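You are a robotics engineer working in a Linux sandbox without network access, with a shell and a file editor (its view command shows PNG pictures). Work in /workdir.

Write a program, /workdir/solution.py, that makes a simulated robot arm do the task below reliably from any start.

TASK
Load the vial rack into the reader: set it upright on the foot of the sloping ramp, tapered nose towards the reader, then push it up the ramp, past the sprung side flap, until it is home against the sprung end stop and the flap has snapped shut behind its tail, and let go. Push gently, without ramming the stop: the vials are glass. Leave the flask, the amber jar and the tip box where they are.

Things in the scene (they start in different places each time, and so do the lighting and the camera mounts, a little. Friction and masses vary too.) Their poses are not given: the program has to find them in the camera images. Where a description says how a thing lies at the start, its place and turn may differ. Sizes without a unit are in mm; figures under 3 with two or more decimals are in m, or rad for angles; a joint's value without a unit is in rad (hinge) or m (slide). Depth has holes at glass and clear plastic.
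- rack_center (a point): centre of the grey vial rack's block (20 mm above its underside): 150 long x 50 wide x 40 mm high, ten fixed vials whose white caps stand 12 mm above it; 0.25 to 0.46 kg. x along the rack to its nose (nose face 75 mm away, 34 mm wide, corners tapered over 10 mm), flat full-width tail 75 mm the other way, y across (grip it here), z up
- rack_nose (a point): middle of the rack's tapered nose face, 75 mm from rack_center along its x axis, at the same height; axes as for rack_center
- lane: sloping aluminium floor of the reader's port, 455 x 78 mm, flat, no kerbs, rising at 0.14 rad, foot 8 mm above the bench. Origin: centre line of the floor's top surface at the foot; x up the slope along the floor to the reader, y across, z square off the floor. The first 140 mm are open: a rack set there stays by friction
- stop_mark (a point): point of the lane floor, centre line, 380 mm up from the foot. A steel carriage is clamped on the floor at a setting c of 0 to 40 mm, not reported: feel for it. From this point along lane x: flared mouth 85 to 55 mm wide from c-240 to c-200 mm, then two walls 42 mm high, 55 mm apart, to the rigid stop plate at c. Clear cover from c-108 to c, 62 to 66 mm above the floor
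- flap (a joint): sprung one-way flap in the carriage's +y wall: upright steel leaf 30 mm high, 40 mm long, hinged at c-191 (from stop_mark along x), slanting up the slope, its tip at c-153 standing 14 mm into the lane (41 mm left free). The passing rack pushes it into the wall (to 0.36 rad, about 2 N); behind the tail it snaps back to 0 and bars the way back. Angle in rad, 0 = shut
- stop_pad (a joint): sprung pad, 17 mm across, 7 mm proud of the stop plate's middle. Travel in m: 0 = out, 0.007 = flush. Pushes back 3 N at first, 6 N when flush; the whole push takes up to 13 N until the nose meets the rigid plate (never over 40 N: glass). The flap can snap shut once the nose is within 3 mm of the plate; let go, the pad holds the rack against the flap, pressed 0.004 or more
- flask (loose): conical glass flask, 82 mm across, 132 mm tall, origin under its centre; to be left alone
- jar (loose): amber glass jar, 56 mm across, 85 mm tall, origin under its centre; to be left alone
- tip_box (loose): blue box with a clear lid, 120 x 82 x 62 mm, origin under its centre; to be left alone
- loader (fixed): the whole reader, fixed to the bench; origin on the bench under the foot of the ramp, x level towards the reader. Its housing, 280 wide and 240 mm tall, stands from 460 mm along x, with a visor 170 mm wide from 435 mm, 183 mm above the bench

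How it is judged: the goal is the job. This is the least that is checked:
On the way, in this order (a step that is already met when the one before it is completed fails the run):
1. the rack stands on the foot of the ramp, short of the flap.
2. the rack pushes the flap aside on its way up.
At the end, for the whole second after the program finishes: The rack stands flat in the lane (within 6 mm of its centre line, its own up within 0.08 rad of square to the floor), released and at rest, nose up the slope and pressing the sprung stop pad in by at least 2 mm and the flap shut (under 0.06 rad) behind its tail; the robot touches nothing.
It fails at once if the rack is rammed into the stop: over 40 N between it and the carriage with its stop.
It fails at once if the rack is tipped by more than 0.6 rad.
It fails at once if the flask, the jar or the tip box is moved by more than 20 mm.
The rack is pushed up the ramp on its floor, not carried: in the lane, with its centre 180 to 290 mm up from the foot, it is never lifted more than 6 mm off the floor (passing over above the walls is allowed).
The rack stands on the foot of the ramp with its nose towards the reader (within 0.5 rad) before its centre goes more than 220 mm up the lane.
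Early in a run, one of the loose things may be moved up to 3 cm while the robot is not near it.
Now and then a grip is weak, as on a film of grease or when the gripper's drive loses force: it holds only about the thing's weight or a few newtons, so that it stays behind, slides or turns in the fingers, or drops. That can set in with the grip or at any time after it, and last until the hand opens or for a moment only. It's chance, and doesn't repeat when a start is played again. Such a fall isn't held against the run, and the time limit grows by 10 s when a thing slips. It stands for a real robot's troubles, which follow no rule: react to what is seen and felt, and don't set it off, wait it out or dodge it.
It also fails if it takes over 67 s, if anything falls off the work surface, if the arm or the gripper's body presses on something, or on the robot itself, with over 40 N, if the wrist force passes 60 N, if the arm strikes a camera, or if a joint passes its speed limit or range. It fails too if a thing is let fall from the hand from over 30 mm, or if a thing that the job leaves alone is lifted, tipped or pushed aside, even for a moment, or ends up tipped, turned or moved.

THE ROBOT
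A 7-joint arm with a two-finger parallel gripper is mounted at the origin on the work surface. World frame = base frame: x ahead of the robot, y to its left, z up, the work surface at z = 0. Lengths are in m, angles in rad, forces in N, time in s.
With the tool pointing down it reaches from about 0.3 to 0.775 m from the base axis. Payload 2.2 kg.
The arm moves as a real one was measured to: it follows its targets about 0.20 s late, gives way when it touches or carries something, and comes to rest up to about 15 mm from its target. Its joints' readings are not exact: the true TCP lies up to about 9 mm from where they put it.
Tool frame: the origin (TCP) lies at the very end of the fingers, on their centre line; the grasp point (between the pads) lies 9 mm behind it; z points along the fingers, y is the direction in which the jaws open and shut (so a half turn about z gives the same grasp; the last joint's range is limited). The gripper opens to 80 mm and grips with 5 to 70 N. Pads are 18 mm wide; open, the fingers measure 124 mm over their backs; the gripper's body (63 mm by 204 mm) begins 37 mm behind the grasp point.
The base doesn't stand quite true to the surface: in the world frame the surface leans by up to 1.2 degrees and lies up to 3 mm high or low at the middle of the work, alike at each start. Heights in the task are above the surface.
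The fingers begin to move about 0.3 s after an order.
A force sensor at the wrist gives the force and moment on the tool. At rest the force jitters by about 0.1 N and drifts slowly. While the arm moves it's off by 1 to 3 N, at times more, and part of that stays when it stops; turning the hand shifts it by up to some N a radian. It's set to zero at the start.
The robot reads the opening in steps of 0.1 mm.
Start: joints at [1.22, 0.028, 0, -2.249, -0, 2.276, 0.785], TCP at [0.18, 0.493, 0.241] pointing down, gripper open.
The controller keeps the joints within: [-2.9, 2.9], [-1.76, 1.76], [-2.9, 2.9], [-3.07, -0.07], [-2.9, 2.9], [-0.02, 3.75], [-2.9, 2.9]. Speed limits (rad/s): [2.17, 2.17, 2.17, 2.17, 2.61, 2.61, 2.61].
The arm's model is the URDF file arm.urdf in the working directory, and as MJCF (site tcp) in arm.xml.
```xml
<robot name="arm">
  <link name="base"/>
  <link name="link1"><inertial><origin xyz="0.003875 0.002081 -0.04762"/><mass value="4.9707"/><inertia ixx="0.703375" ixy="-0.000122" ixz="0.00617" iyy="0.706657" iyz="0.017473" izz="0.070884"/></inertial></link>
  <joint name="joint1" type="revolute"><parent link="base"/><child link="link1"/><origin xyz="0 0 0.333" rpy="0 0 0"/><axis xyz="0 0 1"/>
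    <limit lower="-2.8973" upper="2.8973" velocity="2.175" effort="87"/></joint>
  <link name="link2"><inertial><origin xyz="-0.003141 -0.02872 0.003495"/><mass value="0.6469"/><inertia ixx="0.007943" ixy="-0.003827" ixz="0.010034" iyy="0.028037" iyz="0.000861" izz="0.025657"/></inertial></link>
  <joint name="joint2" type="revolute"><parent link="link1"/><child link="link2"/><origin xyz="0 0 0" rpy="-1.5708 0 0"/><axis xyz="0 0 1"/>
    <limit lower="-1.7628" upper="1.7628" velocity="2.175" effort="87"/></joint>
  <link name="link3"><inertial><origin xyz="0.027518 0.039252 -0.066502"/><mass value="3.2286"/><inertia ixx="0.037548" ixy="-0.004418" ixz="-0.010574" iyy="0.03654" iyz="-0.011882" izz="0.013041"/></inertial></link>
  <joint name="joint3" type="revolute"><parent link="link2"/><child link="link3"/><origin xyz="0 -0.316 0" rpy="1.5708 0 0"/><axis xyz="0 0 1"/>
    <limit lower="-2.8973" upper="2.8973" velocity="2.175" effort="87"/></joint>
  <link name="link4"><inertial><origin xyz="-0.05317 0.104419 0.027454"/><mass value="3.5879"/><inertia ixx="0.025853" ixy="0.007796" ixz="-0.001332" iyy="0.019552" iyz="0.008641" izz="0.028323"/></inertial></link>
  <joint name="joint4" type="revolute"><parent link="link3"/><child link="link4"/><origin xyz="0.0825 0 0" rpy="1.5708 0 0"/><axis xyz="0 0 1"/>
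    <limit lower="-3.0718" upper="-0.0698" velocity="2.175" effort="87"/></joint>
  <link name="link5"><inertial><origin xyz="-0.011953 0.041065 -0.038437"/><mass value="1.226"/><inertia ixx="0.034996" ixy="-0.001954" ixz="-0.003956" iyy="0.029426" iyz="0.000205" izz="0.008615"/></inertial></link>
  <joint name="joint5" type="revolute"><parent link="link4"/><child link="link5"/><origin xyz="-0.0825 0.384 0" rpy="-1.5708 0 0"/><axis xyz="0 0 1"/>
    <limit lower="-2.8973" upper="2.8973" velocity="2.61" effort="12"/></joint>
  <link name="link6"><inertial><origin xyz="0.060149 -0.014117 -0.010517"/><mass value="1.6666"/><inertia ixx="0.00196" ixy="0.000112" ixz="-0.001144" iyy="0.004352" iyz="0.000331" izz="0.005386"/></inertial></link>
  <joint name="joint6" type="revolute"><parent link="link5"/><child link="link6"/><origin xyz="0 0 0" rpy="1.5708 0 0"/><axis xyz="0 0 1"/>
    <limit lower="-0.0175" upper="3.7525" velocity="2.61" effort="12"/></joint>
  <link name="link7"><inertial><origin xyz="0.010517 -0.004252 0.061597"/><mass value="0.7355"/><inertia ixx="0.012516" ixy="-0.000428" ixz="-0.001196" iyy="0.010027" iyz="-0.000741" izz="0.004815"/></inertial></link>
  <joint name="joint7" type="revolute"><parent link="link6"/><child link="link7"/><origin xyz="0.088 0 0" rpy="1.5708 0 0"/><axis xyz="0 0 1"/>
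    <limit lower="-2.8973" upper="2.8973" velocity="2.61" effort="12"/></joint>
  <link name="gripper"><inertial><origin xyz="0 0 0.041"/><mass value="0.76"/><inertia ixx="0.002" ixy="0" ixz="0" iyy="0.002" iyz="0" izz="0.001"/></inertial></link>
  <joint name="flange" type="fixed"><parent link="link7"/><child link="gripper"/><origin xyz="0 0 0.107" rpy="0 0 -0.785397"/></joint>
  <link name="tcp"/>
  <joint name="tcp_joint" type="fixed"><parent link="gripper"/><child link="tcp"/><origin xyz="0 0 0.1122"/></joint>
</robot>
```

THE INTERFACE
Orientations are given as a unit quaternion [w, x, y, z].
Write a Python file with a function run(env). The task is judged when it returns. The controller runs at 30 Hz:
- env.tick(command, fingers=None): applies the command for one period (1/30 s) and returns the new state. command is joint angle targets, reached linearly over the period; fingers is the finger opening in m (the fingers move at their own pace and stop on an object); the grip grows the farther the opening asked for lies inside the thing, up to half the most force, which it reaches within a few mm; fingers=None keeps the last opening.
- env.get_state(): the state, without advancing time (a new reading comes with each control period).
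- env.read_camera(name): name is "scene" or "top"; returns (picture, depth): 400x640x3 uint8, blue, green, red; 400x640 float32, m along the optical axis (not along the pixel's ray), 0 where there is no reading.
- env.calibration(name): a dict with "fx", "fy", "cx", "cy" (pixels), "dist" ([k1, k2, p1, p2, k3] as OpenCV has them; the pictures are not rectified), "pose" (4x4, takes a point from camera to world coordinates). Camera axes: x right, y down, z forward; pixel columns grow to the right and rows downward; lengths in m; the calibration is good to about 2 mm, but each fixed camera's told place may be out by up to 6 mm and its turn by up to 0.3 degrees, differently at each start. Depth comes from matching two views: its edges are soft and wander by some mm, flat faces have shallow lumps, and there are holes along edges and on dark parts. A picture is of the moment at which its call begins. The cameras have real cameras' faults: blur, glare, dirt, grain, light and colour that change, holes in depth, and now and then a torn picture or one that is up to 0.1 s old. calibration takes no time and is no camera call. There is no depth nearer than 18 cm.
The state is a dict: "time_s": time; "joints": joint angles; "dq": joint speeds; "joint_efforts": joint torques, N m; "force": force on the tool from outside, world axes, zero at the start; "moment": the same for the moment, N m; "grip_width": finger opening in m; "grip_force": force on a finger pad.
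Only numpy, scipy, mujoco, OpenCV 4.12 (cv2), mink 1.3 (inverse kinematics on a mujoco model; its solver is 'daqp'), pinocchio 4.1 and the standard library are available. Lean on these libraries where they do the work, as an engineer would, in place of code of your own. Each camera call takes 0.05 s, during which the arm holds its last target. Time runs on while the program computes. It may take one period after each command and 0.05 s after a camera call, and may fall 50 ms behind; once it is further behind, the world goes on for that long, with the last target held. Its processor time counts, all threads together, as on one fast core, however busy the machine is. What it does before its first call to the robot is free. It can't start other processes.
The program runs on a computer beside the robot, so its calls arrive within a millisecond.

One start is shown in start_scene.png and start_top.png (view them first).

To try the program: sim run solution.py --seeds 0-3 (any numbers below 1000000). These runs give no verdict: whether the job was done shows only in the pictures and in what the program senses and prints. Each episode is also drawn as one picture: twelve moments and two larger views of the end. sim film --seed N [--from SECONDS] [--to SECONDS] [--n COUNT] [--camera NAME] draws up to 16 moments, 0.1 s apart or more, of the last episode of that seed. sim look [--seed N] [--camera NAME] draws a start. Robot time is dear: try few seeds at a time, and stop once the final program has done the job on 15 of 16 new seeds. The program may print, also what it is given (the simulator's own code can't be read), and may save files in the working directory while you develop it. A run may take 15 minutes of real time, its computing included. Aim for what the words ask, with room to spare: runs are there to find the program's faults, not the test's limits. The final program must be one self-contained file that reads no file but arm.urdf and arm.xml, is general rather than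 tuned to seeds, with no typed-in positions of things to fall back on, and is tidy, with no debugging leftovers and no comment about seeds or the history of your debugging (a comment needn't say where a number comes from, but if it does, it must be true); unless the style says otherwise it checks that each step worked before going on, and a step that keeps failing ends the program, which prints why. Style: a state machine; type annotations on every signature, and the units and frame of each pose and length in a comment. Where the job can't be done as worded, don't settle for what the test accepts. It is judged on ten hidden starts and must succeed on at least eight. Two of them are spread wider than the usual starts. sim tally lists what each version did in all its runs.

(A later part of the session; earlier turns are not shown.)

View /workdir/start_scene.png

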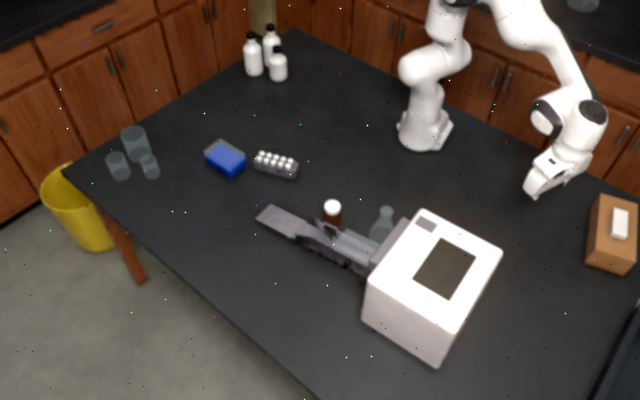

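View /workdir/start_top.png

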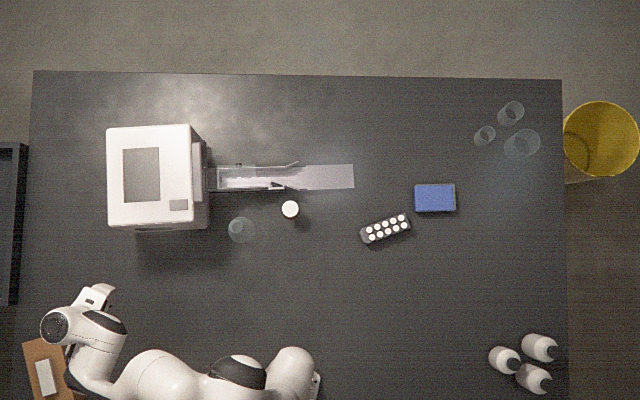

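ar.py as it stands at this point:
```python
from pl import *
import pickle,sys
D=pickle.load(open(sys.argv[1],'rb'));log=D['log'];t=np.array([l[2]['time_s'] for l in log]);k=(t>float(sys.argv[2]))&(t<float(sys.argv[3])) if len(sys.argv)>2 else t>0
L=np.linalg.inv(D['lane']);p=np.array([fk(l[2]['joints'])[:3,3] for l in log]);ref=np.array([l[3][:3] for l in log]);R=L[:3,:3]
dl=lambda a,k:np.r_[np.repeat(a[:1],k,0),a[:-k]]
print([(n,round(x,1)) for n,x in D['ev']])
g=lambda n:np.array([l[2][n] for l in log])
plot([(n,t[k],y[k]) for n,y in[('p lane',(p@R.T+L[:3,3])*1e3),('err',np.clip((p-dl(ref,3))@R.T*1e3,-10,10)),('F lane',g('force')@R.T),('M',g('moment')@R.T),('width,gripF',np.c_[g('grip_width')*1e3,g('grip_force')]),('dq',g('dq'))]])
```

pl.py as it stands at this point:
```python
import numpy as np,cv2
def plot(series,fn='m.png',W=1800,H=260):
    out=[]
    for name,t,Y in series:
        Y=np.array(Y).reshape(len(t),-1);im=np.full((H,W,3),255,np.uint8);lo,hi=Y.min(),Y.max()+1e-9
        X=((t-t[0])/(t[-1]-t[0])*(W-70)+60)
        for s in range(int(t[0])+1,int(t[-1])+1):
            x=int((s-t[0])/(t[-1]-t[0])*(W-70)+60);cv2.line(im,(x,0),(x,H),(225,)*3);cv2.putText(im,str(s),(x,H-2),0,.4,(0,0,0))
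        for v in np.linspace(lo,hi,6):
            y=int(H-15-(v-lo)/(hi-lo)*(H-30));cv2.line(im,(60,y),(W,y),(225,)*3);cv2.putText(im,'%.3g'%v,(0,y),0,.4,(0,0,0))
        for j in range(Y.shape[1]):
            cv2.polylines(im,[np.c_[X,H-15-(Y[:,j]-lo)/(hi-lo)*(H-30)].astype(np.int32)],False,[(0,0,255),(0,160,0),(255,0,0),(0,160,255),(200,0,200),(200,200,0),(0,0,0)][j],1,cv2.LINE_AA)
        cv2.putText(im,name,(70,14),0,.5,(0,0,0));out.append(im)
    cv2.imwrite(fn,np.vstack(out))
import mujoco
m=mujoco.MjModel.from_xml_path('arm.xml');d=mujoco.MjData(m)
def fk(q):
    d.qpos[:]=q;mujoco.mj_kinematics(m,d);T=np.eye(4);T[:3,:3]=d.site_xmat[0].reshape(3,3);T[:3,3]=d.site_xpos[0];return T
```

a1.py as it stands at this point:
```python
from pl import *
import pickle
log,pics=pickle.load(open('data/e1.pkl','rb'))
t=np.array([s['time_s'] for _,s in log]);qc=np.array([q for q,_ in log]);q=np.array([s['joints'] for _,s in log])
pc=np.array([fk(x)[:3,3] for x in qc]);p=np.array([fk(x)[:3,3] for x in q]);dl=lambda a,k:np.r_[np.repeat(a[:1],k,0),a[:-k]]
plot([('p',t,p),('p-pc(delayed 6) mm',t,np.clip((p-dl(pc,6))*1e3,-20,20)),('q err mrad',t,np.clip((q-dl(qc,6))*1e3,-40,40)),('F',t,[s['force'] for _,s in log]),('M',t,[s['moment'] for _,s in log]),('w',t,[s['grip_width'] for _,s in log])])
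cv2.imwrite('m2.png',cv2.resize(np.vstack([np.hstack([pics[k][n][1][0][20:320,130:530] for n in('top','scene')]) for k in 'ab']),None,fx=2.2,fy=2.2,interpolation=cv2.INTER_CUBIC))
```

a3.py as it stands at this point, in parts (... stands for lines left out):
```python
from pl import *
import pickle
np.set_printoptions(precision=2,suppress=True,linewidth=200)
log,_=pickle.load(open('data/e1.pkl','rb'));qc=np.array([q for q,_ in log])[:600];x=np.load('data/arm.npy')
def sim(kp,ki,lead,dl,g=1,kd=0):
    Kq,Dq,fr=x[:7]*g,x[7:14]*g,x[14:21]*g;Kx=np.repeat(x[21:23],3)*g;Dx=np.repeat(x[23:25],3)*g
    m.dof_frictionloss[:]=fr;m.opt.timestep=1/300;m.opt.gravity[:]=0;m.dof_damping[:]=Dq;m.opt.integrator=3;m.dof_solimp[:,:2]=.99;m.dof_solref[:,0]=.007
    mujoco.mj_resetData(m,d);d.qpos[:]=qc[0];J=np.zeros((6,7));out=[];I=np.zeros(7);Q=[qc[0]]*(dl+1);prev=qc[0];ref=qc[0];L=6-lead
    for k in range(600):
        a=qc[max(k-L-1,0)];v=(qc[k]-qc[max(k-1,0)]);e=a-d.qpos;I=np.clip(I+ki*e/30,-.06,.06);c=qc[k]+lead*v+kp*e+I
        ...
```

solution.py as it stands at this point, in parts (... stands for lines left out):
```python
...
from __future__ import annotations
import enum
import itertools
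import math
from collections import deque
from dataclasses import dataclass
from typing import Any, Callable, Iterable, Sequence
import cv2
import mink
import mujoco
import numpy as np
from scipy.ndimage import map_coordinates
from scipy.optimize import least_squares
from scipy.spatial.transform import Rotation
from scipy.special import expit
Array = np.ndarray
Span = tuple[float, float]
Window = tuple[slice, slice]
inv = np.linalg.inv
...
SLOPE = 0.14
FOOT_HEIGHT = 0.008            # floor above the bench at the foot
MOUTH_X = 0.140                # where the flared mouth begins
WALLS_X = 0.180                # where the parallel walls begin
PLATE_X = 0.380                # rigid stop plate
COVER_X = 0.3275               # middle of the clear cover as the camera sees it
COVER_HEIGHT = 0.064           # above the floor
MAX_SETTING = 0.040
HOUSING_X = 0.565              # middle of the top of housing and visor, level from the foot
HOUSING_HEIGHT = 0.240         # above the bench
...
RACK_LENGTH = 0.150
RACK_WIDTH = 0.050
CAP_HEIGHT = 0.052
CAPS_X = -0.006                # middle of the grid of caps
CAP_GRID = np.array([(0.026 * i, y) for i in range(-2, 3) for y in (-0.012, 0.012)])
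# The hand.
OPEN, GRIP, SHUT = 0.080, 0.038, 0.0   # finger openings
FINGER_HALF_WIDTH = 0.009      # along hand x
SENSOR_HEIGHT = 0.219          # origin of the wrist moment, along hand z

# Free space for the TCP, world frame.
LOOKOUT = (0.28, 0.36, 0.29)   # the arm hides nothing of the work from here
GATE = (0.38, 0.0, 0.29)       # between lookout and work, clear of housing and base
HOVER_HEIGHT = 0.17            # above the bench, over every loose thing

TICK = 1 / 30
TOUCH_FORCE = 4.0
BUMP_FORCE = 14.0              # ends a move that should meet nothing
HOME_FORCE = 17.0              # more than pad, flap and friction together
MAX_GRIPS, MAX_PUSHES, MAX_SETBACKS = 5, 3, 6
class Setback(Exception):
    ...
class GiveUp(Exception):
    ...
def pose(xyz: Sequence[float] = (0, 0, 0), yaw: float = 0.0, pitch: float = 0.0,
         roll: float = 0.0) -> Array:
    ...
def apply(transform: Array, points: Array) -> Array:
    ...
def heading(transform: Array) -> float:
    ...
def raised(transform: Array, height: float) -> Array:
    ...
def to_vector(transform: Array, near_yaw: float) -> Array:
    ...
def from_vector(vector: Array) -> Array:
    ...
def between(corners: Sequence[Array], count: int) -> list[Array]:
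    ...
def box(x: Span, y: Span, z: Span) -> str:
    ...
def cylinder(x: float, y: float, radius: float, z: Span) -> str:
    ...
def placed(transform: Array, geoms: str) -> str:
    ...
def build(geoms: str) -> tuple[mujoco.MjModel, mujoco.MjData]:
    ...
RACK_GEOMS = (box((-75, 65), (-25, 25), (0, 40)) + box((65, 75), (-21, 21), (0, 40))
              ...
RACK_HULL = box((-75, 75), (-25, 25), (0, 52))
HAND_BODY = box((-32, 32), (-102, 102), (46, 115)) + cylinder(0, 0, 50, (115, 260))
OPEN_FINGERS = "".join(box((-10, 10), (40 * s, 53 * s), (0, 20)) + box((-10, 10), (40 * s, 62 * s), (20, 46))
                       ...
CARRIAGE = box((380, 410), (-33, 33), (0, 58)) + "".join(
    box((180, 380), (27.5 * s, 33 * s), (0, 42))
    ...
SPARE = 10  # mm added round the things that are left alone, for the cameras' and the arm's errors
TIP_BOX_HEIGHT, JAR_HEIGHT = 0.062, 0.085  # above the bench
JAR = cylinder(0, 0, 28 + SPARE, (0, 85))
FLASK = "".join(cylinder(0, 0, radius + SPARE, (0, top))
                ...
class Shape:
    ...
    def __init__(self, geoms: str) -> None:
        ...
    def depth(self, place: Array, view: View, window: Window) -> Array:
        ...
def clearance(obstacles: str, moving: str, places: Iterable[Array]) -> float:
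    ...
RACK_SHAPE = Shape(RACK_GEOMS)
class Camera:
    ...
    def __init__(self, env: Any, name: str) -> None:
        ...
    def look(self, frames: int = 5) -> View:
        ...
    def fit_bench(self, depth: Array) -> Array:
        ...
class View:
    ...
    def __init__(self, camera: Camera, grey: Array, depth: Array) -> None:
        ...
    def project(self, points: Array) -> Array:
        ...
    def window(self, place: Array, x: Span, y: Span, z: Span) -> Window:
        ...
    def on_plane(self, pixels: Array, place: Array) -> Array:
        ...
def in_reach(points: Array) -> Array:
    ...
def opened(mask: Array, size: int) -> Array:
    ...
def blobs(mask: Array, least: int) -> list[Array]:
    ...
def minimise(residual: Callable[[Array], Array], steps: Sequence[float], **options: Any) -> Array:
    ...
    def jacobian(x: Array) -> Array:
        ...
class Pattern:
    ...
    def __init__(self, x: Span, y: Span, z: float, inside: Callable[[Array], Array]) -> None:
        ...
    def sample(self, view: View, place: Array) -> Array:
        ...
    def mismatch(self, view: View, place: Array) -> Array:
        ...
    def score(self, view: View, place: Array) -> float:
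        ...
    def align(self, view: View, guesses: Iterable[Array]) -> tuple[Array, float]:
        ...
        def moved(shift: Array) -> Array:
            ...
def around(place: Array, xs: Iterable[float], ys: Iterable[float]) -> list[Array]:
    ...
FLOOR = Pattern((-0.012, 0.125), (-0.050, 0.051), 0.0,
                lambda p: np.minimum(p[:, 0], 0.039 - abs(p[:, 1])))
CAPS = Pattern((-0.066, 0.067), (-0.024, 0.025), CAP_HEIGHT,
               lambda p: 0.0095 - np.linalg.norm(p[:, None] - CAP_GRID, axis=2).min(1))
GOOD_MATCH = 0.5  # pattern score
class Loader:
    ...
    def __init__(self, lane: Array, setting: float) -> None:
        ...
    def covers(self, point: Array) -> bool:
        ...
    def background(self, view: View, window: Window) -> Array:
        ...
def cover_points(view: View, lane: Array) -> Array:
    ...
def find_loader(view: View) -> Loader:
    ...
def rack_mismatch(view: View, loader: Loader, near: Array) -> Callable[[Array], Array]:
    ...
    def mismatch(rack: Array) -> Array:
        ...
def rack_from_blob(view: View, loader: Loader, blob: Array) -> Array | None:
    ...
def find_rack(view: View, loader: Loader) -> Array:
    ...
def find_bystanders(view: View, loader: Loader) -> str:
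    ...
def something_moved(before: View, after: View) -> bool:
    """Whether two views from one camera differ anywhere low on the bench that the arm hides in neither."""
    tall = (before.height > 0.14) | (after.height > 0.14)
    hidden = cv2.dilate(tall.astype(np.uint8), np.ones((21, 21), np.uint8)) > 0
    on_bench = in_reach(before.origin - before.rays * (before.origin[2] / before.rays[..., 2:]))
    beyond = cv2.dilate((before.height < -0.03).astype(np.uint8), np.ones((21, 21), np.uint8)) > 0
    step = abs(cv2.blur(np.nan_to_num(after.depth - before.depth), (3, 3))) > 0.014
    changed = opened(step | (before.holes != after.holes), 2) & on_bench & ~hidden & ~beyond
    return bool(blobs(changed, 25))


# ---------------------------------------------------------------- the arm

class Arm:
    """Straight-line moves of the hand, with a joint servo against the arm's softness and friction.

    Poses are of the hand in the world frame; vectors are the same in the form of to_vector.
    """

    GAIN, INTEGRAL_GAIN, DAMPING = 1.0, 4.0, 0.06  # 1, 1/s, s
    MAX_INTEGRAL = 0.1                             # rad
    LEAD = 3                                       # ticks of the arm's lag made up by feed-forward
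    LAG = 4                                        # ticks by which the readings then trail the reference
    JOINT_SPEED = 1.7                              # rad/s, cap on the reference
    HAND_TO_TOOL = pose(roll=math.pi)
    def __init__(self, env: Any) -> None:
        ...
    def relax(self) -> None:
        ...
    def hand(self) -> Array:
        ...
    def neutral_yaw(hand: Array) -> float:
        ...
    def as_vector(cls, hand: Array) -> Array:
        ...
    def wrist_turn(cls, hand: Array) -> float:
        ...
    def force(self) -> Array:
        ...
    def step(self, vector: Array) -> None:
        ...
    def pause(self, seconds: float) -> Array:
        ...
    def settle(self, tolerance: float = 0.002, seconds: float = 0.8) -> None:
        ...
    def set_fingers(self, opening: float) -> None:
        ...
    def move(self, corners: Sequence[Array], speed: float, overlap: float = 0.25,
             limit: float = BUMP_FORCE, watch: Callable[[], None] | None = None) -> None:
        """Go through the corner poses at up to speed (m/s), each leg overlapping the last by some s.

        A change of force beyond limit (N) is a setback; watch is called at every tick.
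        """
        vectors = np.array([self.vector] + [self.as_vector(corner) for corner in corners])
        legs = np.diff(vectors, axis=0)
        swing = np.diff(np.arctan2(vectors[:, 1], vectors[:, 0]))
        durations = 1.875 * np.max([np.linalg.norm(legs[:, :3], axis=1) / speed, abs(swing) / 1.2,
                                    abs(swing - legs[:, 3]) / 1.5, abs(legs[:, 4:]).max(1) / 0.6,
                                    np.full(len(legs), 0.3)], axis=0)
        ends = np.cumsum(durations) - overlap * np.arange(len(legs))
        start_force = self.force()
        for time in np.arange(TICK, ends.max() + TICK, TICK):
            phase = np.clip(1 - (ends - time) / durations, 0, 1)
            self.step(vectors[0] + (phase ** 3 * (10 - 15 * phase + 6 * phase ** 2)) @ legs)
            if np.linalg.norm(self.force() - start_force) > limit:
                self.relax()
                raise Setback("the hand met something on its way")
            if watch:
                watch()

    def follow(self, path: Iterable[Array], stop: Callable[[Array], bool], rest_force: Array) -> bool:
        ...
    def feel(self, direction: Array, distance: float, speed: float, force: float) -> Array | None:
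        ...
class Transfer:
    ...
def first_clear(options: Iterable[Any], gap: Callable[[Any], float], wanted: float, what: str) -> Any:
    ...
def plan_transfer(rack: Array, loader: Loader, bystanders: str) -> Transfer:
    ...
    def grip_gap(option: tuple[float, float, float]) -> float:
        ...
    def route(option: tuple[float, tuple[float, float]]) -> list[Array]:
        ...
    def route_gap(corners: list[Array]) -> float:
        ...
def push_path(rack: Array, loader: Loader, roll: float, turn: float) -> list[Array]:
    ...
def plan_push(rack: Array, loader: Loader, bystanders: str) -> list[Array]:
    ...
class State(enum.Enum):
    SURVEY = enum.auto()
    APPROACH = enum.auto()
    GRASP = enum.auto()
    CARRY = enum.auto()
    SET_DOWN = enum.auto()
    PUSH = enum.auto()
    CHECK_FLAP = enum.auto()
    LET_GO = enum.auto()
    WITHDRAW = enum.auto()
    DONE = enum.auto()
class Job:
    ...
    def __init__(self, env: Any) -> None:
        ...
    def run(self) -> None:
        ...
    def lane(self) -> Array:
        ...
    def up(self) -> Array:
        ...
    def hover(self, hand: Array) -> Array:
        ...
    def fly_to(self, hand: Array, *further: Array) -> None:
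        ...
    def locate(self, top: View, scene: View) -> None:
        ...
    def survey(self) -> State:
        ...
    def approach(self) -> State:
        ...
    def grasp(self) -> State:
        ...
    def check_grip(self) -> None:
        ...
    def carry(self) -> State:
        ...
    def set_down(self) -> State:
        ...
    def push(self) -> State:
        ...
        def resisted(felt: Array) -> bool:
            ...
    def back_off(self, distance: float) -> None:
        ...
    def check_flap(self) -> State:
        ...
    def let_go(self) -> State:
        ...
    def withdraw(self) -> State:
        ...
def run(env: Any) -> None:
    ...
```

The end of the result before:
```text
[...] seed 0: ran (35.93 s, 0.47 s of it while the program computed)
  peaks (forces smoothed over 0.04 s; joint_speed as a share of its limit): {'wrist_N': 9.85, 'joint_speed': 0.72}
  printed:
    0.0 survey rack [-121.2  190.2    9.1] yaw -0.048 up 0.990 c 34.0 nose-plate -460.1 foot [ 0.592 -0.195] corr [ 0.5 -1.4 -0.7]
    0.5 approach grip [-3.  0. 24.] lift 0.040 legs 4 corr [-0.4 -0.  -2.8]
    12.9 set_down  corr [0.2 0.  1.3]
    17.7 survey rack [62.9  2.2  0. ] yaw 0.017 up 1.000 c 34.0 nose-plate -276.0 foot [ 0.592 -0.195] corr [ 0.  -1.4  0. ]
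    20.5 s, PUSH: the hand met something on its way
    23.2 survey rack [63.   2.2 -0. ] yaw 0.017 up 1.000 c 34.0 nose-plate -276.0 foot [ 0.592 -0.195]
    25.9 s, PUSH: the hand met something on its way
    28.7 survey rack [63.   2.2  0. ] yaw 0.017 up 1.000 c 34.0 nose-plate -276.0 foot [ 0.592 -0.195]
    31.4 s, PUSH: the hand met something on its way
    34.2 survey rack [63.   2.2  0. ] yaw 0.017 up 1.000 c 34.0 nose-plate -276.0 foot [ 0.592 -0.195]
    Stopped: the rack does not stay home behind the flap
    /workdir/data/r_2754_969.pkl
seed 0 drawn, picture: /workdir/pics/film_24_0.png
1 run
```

```bash
cd /workdir; python ar.py data/r_2754_969.pkl 0 23
```

View /workdir/m.png

View /workdir/pics/film_24_0.png

```text
[('survey', 0.0), ('approach', 0.5), ('grasp', 6.3), ('carry', 9.4), ('set_down', 12.9), ('withdraw', 14.9), ('survey', 17.7), ('push', 18.2), ('let_go', 20.5), ('withdraw', 20.5), ('survey', 23.2), ('push', 23.7), ('let_go', 25.9), ('withdraw', 25.9), ('survey', 28.7), ('push', 29.1), ('let_go', 31.4), ('withdraw', 31.4), ('survey', 34.2), ('push', 34.6)]
```

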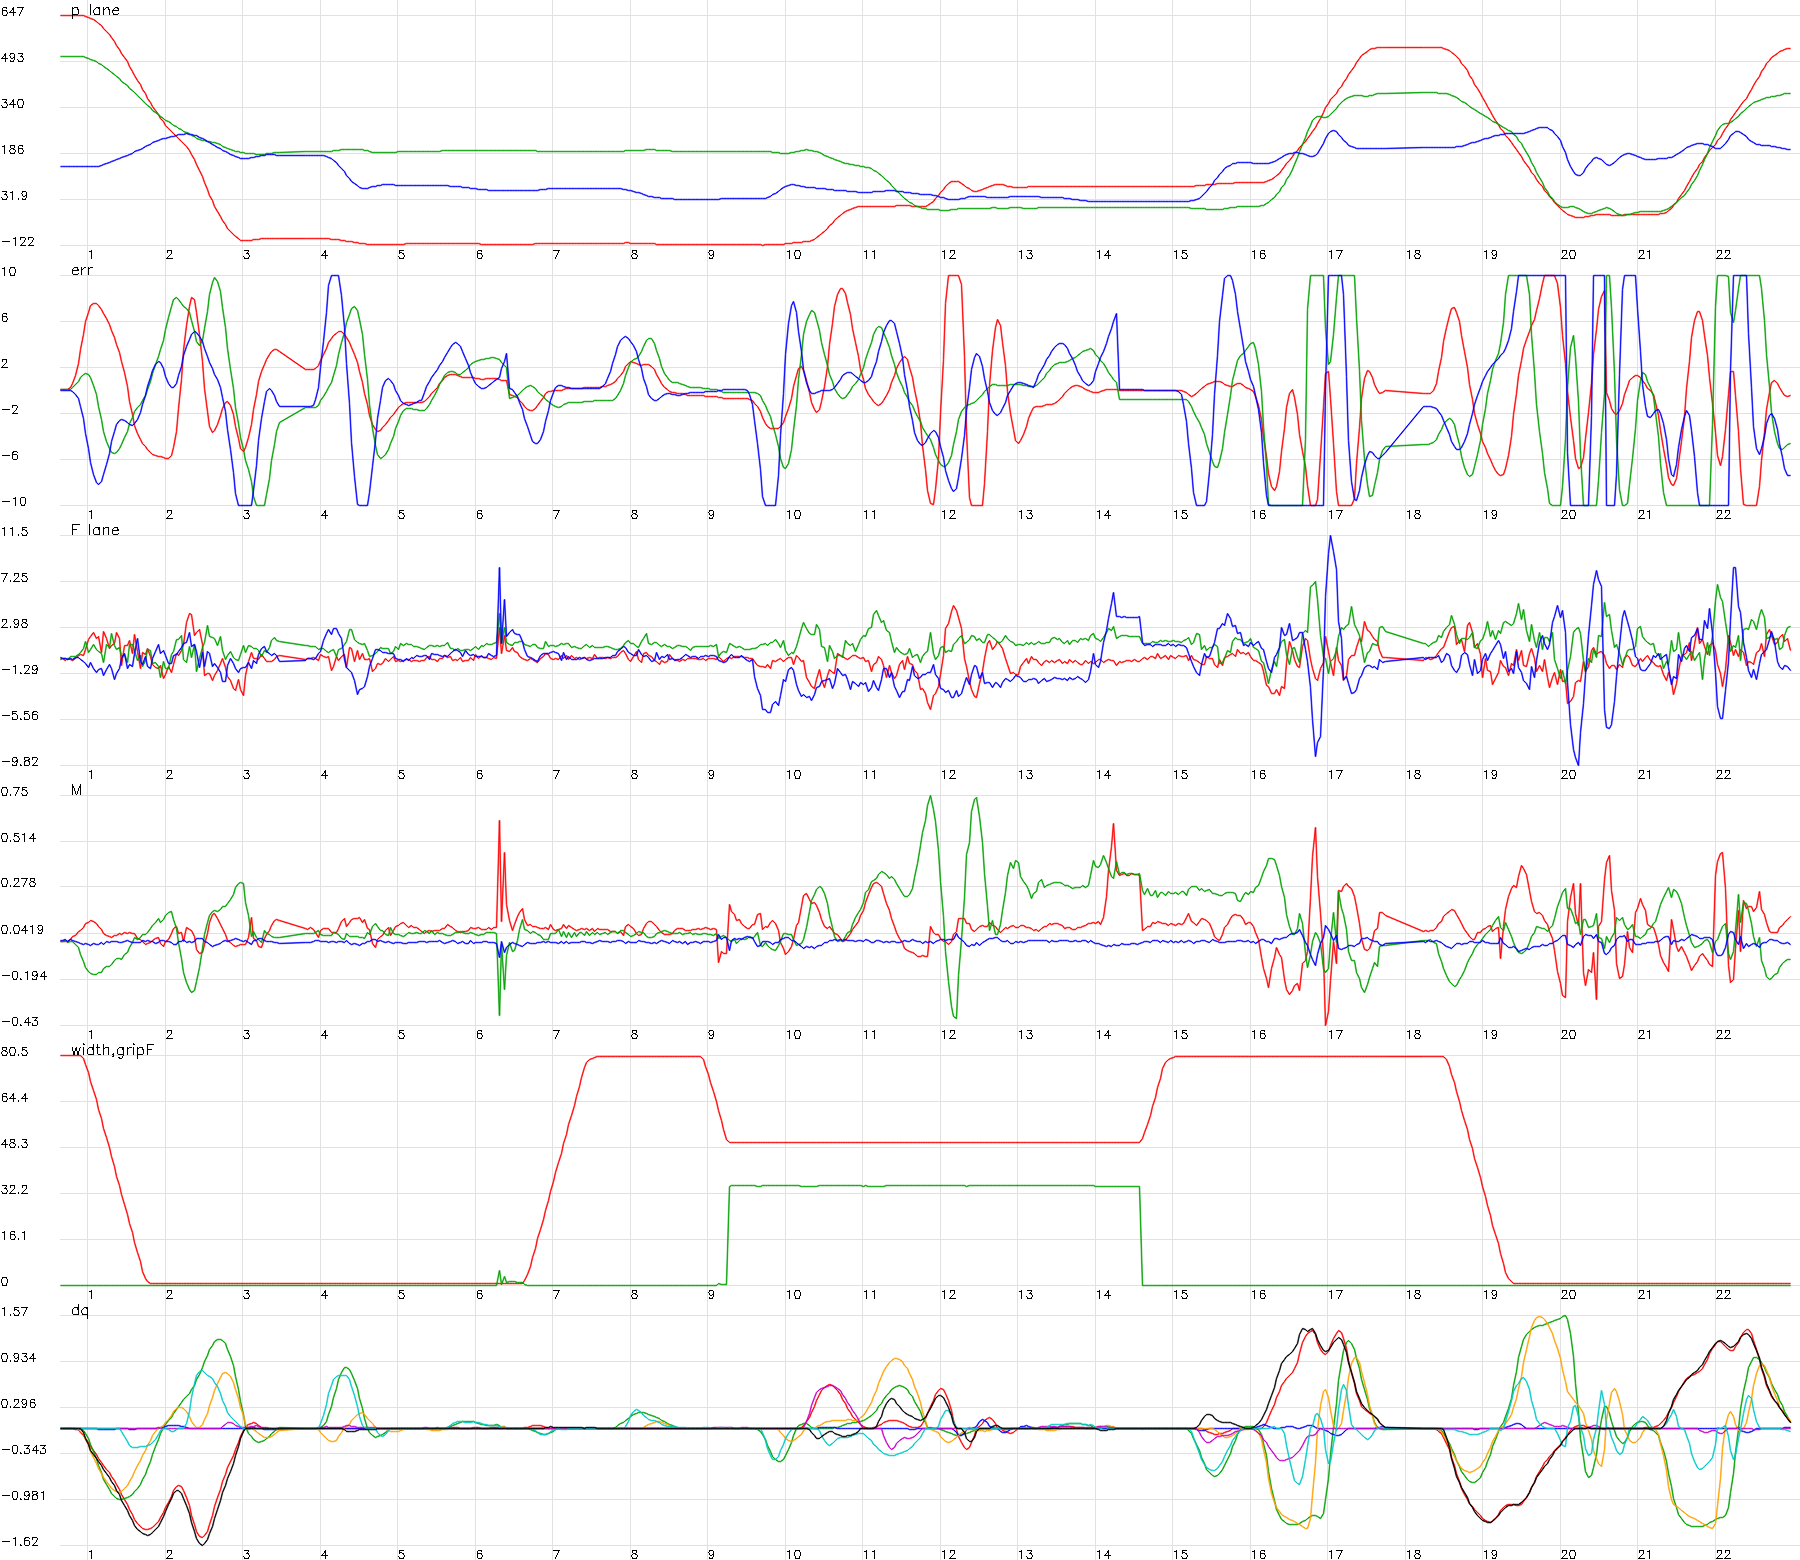

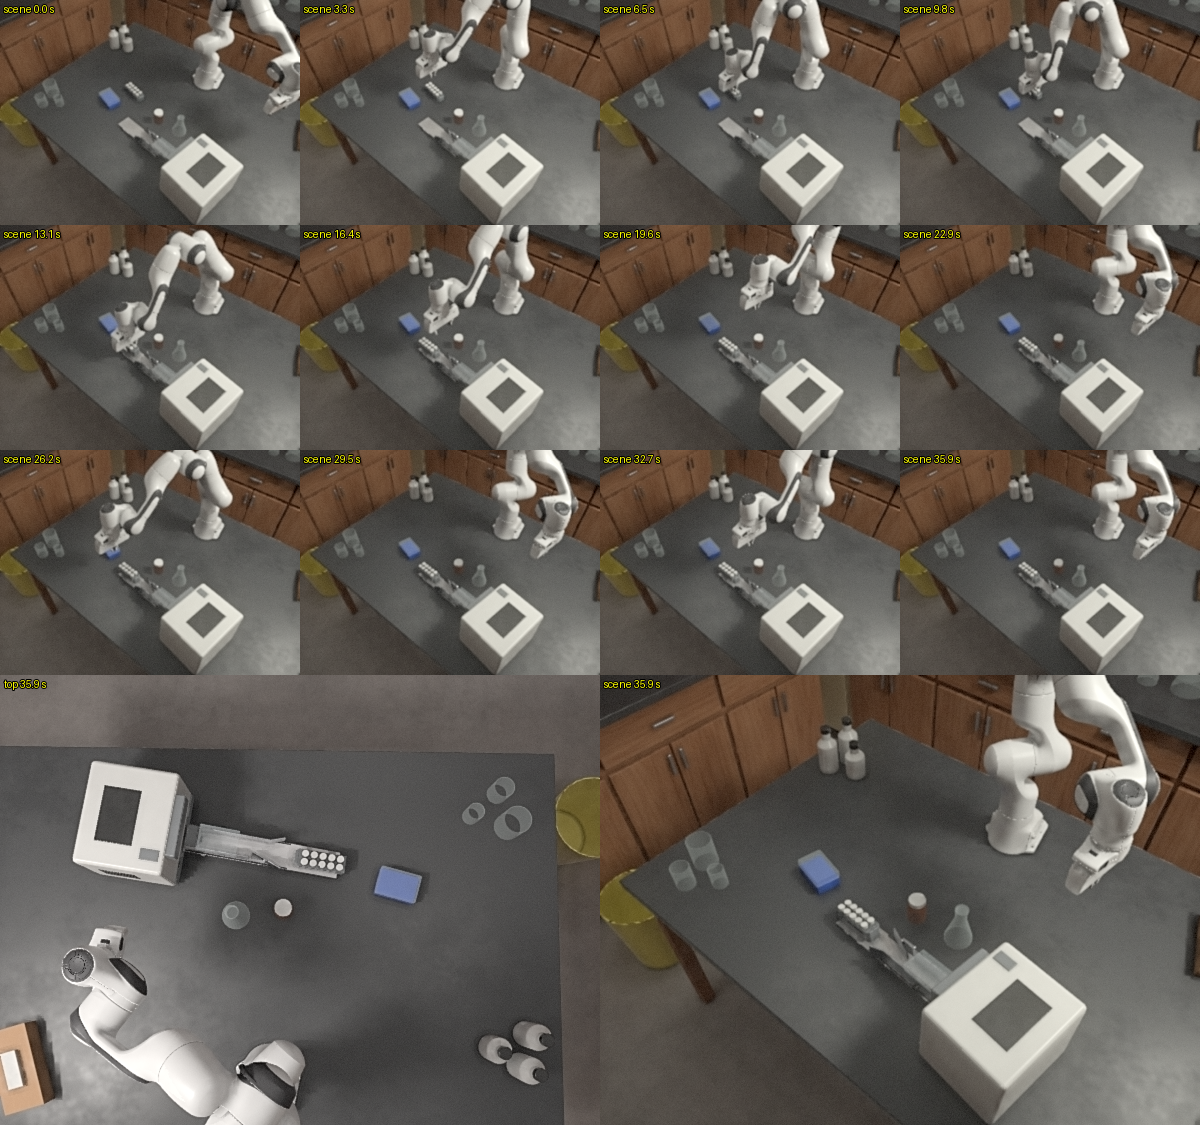

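```bash
cd /workdir; cat > a6.py <<'E'
from pl import *
import pickle
np.set_printoptions(precision=3,suppress=True,linewidth=200)
D=pickle.load(open('data/r_2754_969.pkl','rb'));log=D['log'];L=np.linalg.inv(D['lane']);t=np.array([l[2]['time_s'] for l in log])
for T in (6.2,8.9,9.4,12.9,13.8,14.4,14.9):
    l=log[np.searchsorted(t,T)];print(T,(L@fk(l[2]['joints']))[:3].ravel(),l[2]['moment'],l[2]['force'])
c=np.array([l[0] for l in log]);q=np.array([l[2]['joints'] for l in log]);dq=np.array([l[2]['dq'] for l in log]);k=(t>18.3)&(t<22.5)
plot([('cmd,q j2',t[k],np.c_[c[k,1],q[k,1]]),('cmd,q j4',t[k],np.c_[c[k,3],q[k,3]]),('v',t[k],np.c_[np.gradient(c[k,1])*30,dq[k,1],np.gradient(c[k,3])*30,dq[k,3]])])
cv2.imwrite('m2.png',cv2.resize(np.hstack([p[0][0][100:280,260:460] for p in D['pics'][:2]]),None,fx=4,fy=4,interpolation=cv2.INTER_CUBIC))
E
python a6.py; sim film --seed 0 --from 0 --to 9.5 --n 12 --camera scene
```

View /workdir/m.png

View /workdir/m2.png

```text
6.2 [ 0.989 -0.048 -0.139 -0.119 -0.048 -0.999  0.002  0.195 -0.139  0.004 -0.99   0.061] [-0.035  0.068  0.003] [-1.369  0.079  0.292]
8.9 [ 0.989 -0.048 -0.141 -0.121 -0.048 -0.999  0.003  0.192 -0.141  0.004 -0.99   0.032] [-0.025  0.066 -0.003] [-1.197  0.132  0.242]
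9.4 [ 0.989 -0.05  -0.141 -0.122 -0.05  -0.999  0.001  0.192 -0.141  0.006 -0.99   0.032] [0.014 0.107 0.03 ] [-1.122  0.376  0.167]
12.9 [ 1.     0.002 -0.006  0.073  0.002 -1.     0.003  0.002 -0.006 -0.003 -1.     0.039] [-0.385  0.137 -0.004] [-1.728 -0.73  -2.274]
13.8 [ 1.    -0.004 -0.002  0.075 -0.004 -1.     0.002  0.005 -0.002 -0.002 -1.     0.028] [-0.264  0.11   0.007] [-1.887  0.09  -1.891]
14.4 [ 1.    -0.004 -0.001  0.075 -0.004 -1.    -0.003  0.002 -0.001  0.003 -1.     0.024] [-0.291  0.382  0.032] [-2.317 -0.362  3.777]
14.9 [ 1.    -0.004 -0.001  0.075 -0.004 -1.    -0.003  0.002 -0.001  0.003 -1.     0.024] [-0.221  0.122  0.01 ] [-1.68   0.395  1.258]
picture: /workdir/pics/part_0_0.png
```

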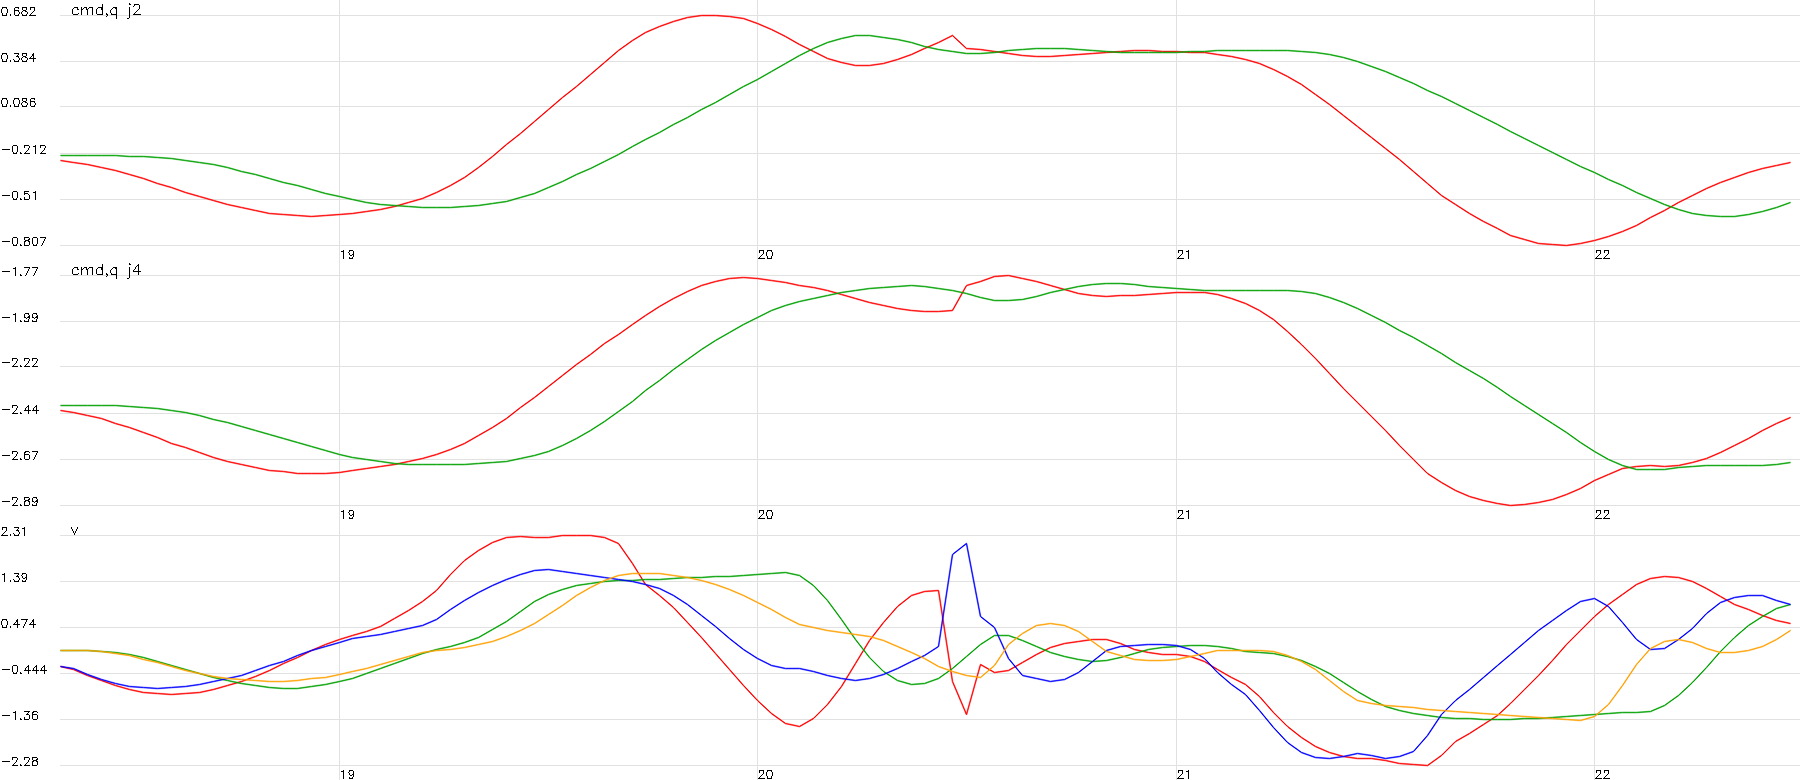

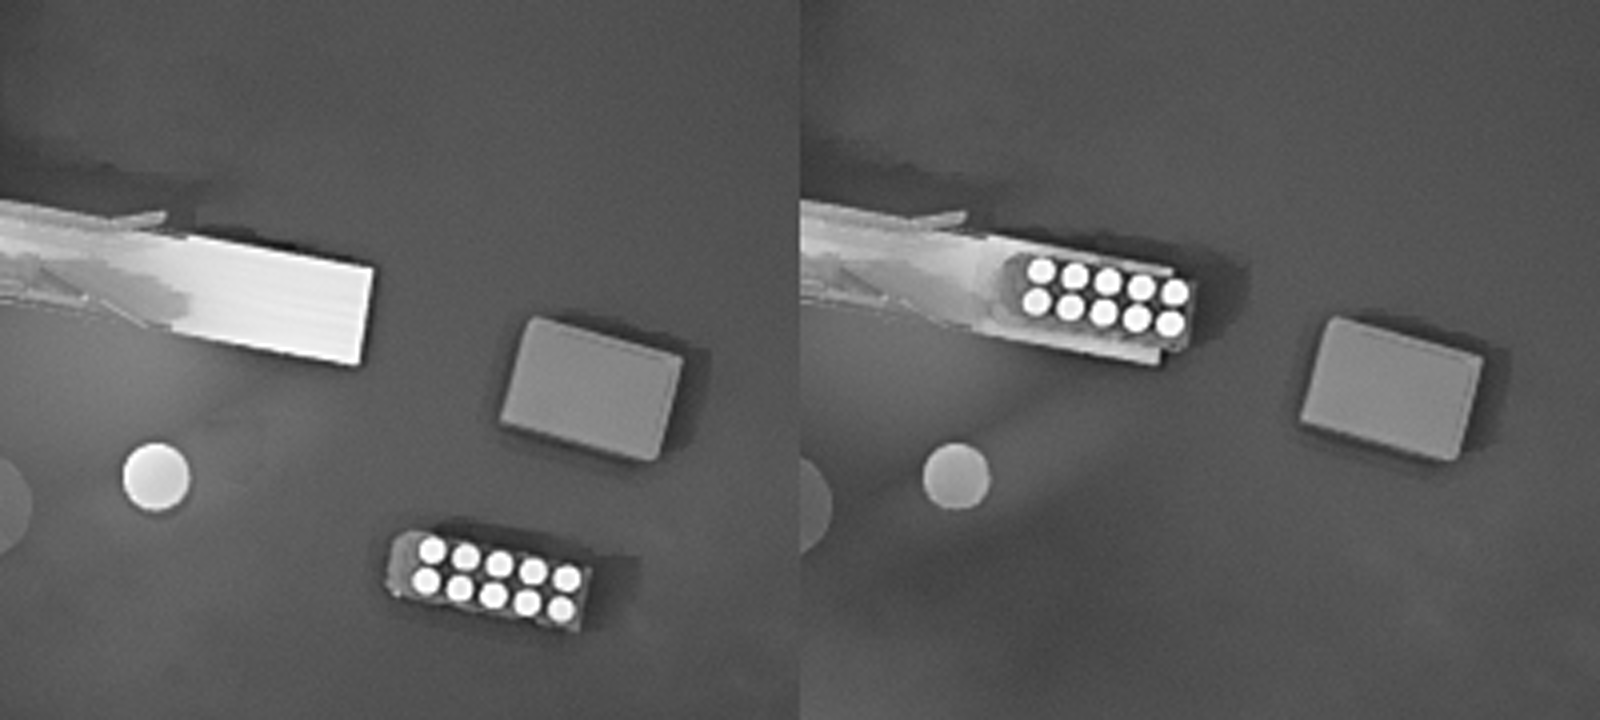

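```bash
cd /workdir; cat > fake.py <<'E'
import mujoco,numpy as np
class Fake:
    def __init__(s,x,q0):
        s.x=x;s.m=m=mujoco.MjModel.from_xml_path('arm.xml');s.d=mujoco.MjData(m)
        m.dof_frictionloss[:]=x[14:21];m.opt.timestep=1/300;m.opt.gravity[:]=0;m.dof_damping[:]=x[7:14];m.opt.integrator=3;m.dof_solimp[:,:2]=.99;m.dof_solref[:,0]=.007
        s.d.qpos[:]=q0;s.Q=[np.array(q0)]*60;s.prev=np.array(q0);s.J=np.zeros((6,7));s.Kx=np.repeat(x[21:23],3);s.Dx=np.repeat(x[23:25],3)
    def get_state(s): return dict(joints=s.d.qpos.copy(),dq=s.d.qvel.copy(),force=np.zeros(3),time_s=s.d.time,grip_width=.08)
    def tick(s,c,f=None):
        m,d,J=s.m,s.d,s.J;c=s.prev+np.clip(c-s.prev,-1.41/30,1.41/30)if 0 else s.prev+np.clip((c-s.prev)*30,-s.V,s.V)/30;k=s.x[25]*300;i0=int(k);fr=k-i0
        for i in range(10):
            s.Q.append(s.prev+(c-s.prev)*(i+1)/10);mujoco.mj_step1(m,d);mujoco.mj_jacSite(m,d,J[:3],J[3:],0);e=s.Q[-1-i0]*(1-fr)+s.Q[-2-i0]*fr-d.qpos
            d.qfrc_applied[:]=s.x[:7]*e+J.T@(s.Kx*(J@e)-s.Dx*(J@d.qvel));mujoco.mj_step2(m,d)
        s.prev=c;return s.get_state()
    V=np.array([1.41]*4+[1.7]*3)
if __name__=='__main__':
    import pickle;from scipy.optimize import least_squares
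    np.set_printoptions(precision=3,suppress=True,linewidth=200)
    a=pickle.load(open('data/e1.pkl','rb'))[0][:600];b=pickle.load(open('data/r_2754_969.pkl','rb'))['log']
    segs=[[(c,s['joints']) for c,s in a],[(l[0],l[2]['joints']) for l in b if l[2]['time_s']<6.1],[(l[0],l[2]['joints']) for l in b if 14.9<l[2]['time_s']<23]]
    def res(x):
        o=[]
        for g in segs:
            F=Fake(x,g[0][1]);o+=[F.tick(c)['joints']-q for c,q in g]
        return np.array(o)
    x0=np.load('data/arm.npy');print(res(x0).std(0)*1e3)
    r=least_squares(lambda z:np.r_[res(x0*np.exp(z)).ravel(),.02*z],np.zeros(26),max_nfev=15);x=x0*np.exp(r.x);print(x,res(x).std(0)*1e3);np.save('data/arm2.npy',x)
E
python fake.py
python - <<'E'
s=open('/workdir/solution.py').read()
def rep(a,b):
    global s
    assert s.count(a)==1,a
    s=s.replace(a,b)
rep("""        durations = 1.875 * np.max([np.linalg.norm(legs[:, :3], axis=1) / speed, abs(swing) / 1.2,
                                    abs(swing - legs[:, 3]) / 1.5, abs(legs[:, 4:]).max(1) / 0.6,
                                    np.full(len(legs), 0.3)], axis=0)
""","""        stretch = np.diff(np.hypot(vectors[:, 0], vectors[:, 1]))
        lengths = np.linalg.norm(legs[:, :3], axis=1)
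        # Time at peak rate for the hand, base joint, last joint, reach and tilt; a minimum-jerk leg
        # takes 1.875 times that, and accelerates by at most 5.77 length / duration^2.
        at_peak = np.max([lengths / speed, abs(swing) / 1.15, abs(swing - legs[:, 3]) / 1.4,
                          abs(stretch) / 0.3, abs(legs[:, 4:]).max(1) / 0.4], axis=0)
        durations = np.maximum(1.875 * at_peak, np.sqrt(5.77 * lengths / (0.2 + 1.5 * speed))).clip(0.3)
""")
rep("JOINT_SPEED = 1.7 ","JOINT_SPEED = 1.5 ")
rep("GATE = (0.38, 0.0, 0.29) ","GATE = (0.45, 0.0, 0.29) ")
open('/workdir/solution.py','w').write(s)
E
cat > tune.py <<'E'
import solution as S,numpy as np,itertools
from fake import Fake
from pl import plot,fk
x=np.load('data/arm2.npy');P=S.pose
def trial(kp,ki,kd,lead,lag):
    S.Arm.GAIN,S.Arm.INTEGRAL_GAIN,S.Arm.DAMPING,S.Arm.LEAD,S.Arm.LAG=kp,ki,kd,lead,lag
    F=Fake(x,[1.22,.028,0,-2.249,0,2.276,.785]);a=S.Arm(F);log=[];t0=F.tick
    def tick(c,f):
        s=t0(c,f);log.append((fk(s['joints'])[:3,3],a.vector[:3].copy(),abs(s['dq']).max()));return s
    F.tick=tick
    a.move([P(S.GATE,1.3),P((.39,-.29,.17),1.4)],.6,.55);a.settle(.005);a.move([P((.39,-.29,.068),1.4)],.25);a.settle(.003);a.feel(np.array([0,0,-1.]),.016,.02,3)
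    a.move([P((.39,-.29,.06),1.4)],.1);a.settle();a.move([P((.39,-.29,.02),1.4)],.06);a.settle(.0015);a.move([P((.39,-.29,.06),1.4)],.12)
    a.move([P((.45,-.17,.06),1.4,-.14),P((.6,-.19,.06),1.4,-.14),P((.6,-.12,.055),1.4,-.14)],.25);a.settle(.0015);a.feel(np.array([0,0,-1.]),.016,.02,3)
    a.move([P((.6,-.12,.17),1.4,-.14)],.25);a.move([P(S.GATE,1.4),P(S.LOOKOUT,1.4)],.6,.55);a.settle(.02)
    a.move([P(S.GATE,1.4),P((.6,-.22,.17),1.4)],.6,.55);a.move([P((.6,-.22,.07),1.4)],.25);a.settle();a.move([P((.6,-.22,.03),1.4)],.08);a.settle();a.feel(np.array([.14,.98,.14]),.15,.045,3)
    p=np.array([l[0] for l in log]);r=np.array([l[1] for l in log]);k=lag-1;e=(p-np.r_[np.repeat(r[:1],k,0),r[:len(r)-k]])*1e3
    return e,max(l[2] for l in log),p[:,2]<.1
R=[]
for c in itertools.product((.7,1.2,1.8),(3,5),(.06,.15,.25),(3,),(3,4,5)):
    e,v,low=trial(*c);R.append((np.sqrt((e[low]**2).mean()),abs(e[low]).max(),len(e)/30,v,c,e))
R.sort(key=lambda r:r[0])
for r in R[:14]+[r for r in R if r[4]==(1.2,5,.06,3,4)]:print(np.round(r[:4],2),r[4])
plot([(str(r[4]),np.arange(len(r[5]))/30,r[5].clip(-10,10)) for r in R[:4]])
E
OMP_NUM_THREADS=1 python tune.py
```

View /workdir/m.png

```text
[ 5.486 18.799  5.45   9.165  2.976  8.672  4.6  ]
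[ 33.912  43.487  47.346   9.673  34.195  37.915  13.393   4.867   9.921   1.762   3.074   3.011   4.724   1.779   0.822   0.676   0.842   0.691   1.098   0.8     0.546 260.572  19.259  24.212
   3.111   0.058] [2.783 8.532 1.896 6.348 1.693 4.664 1.967]
[ 1.37  5.5  23.53  1.4 ] (1.8, 5, 0.15, 3, 5)
[ 1.37  4.5  23.93  1.41] (1.8, 3, 0.15, 3, 5)
[ 1.59  5.76 23.2   1.38] (1.2, 5, 0.15, 3, 5)
[ 1.61  4.94 24.47  1.39] (1.2, 3, 0.15, 3, 5)
[ 1.65  6.04 22.97  1.44] (1.8, 3, 0.15, 3, 4)
[ 1.65  6.4  22.37  1.43] (1.8, 5, 0.15, 3, 4)
[ 1.71  6.6  24.13  1.36] (1.8, 3, 0.06, 3, 5)
[ 1.75  6.79 23.8   1.36] (1.2, 5, 0.06, 3, 5)
[ 1.76  5.93 24.53  1.37] (1.2, 3, 0.06, 3, 5)
[ 1.77  6.91 23.7   1.36] (1.8, 5, 0.06, 3, 5)
[ 1.9   6.71 24.    1.42] (1.2, 3, 0.15, 3, 4)
[ 1.9   6.92 23.37  1.4 ] (1.8, 3, 0.06, 3, 4)
[ 1.9   7.14 23.13  1.41] (1.2, 5, 0.15, 3, 4)
[ 1.91  8.43 23.7   1.46] (1.8, 3, 0.15, 3, 3)
[ 2.09  8.15 23.97  1.41] (1.2, 5, 0.06, 3, 4)
```

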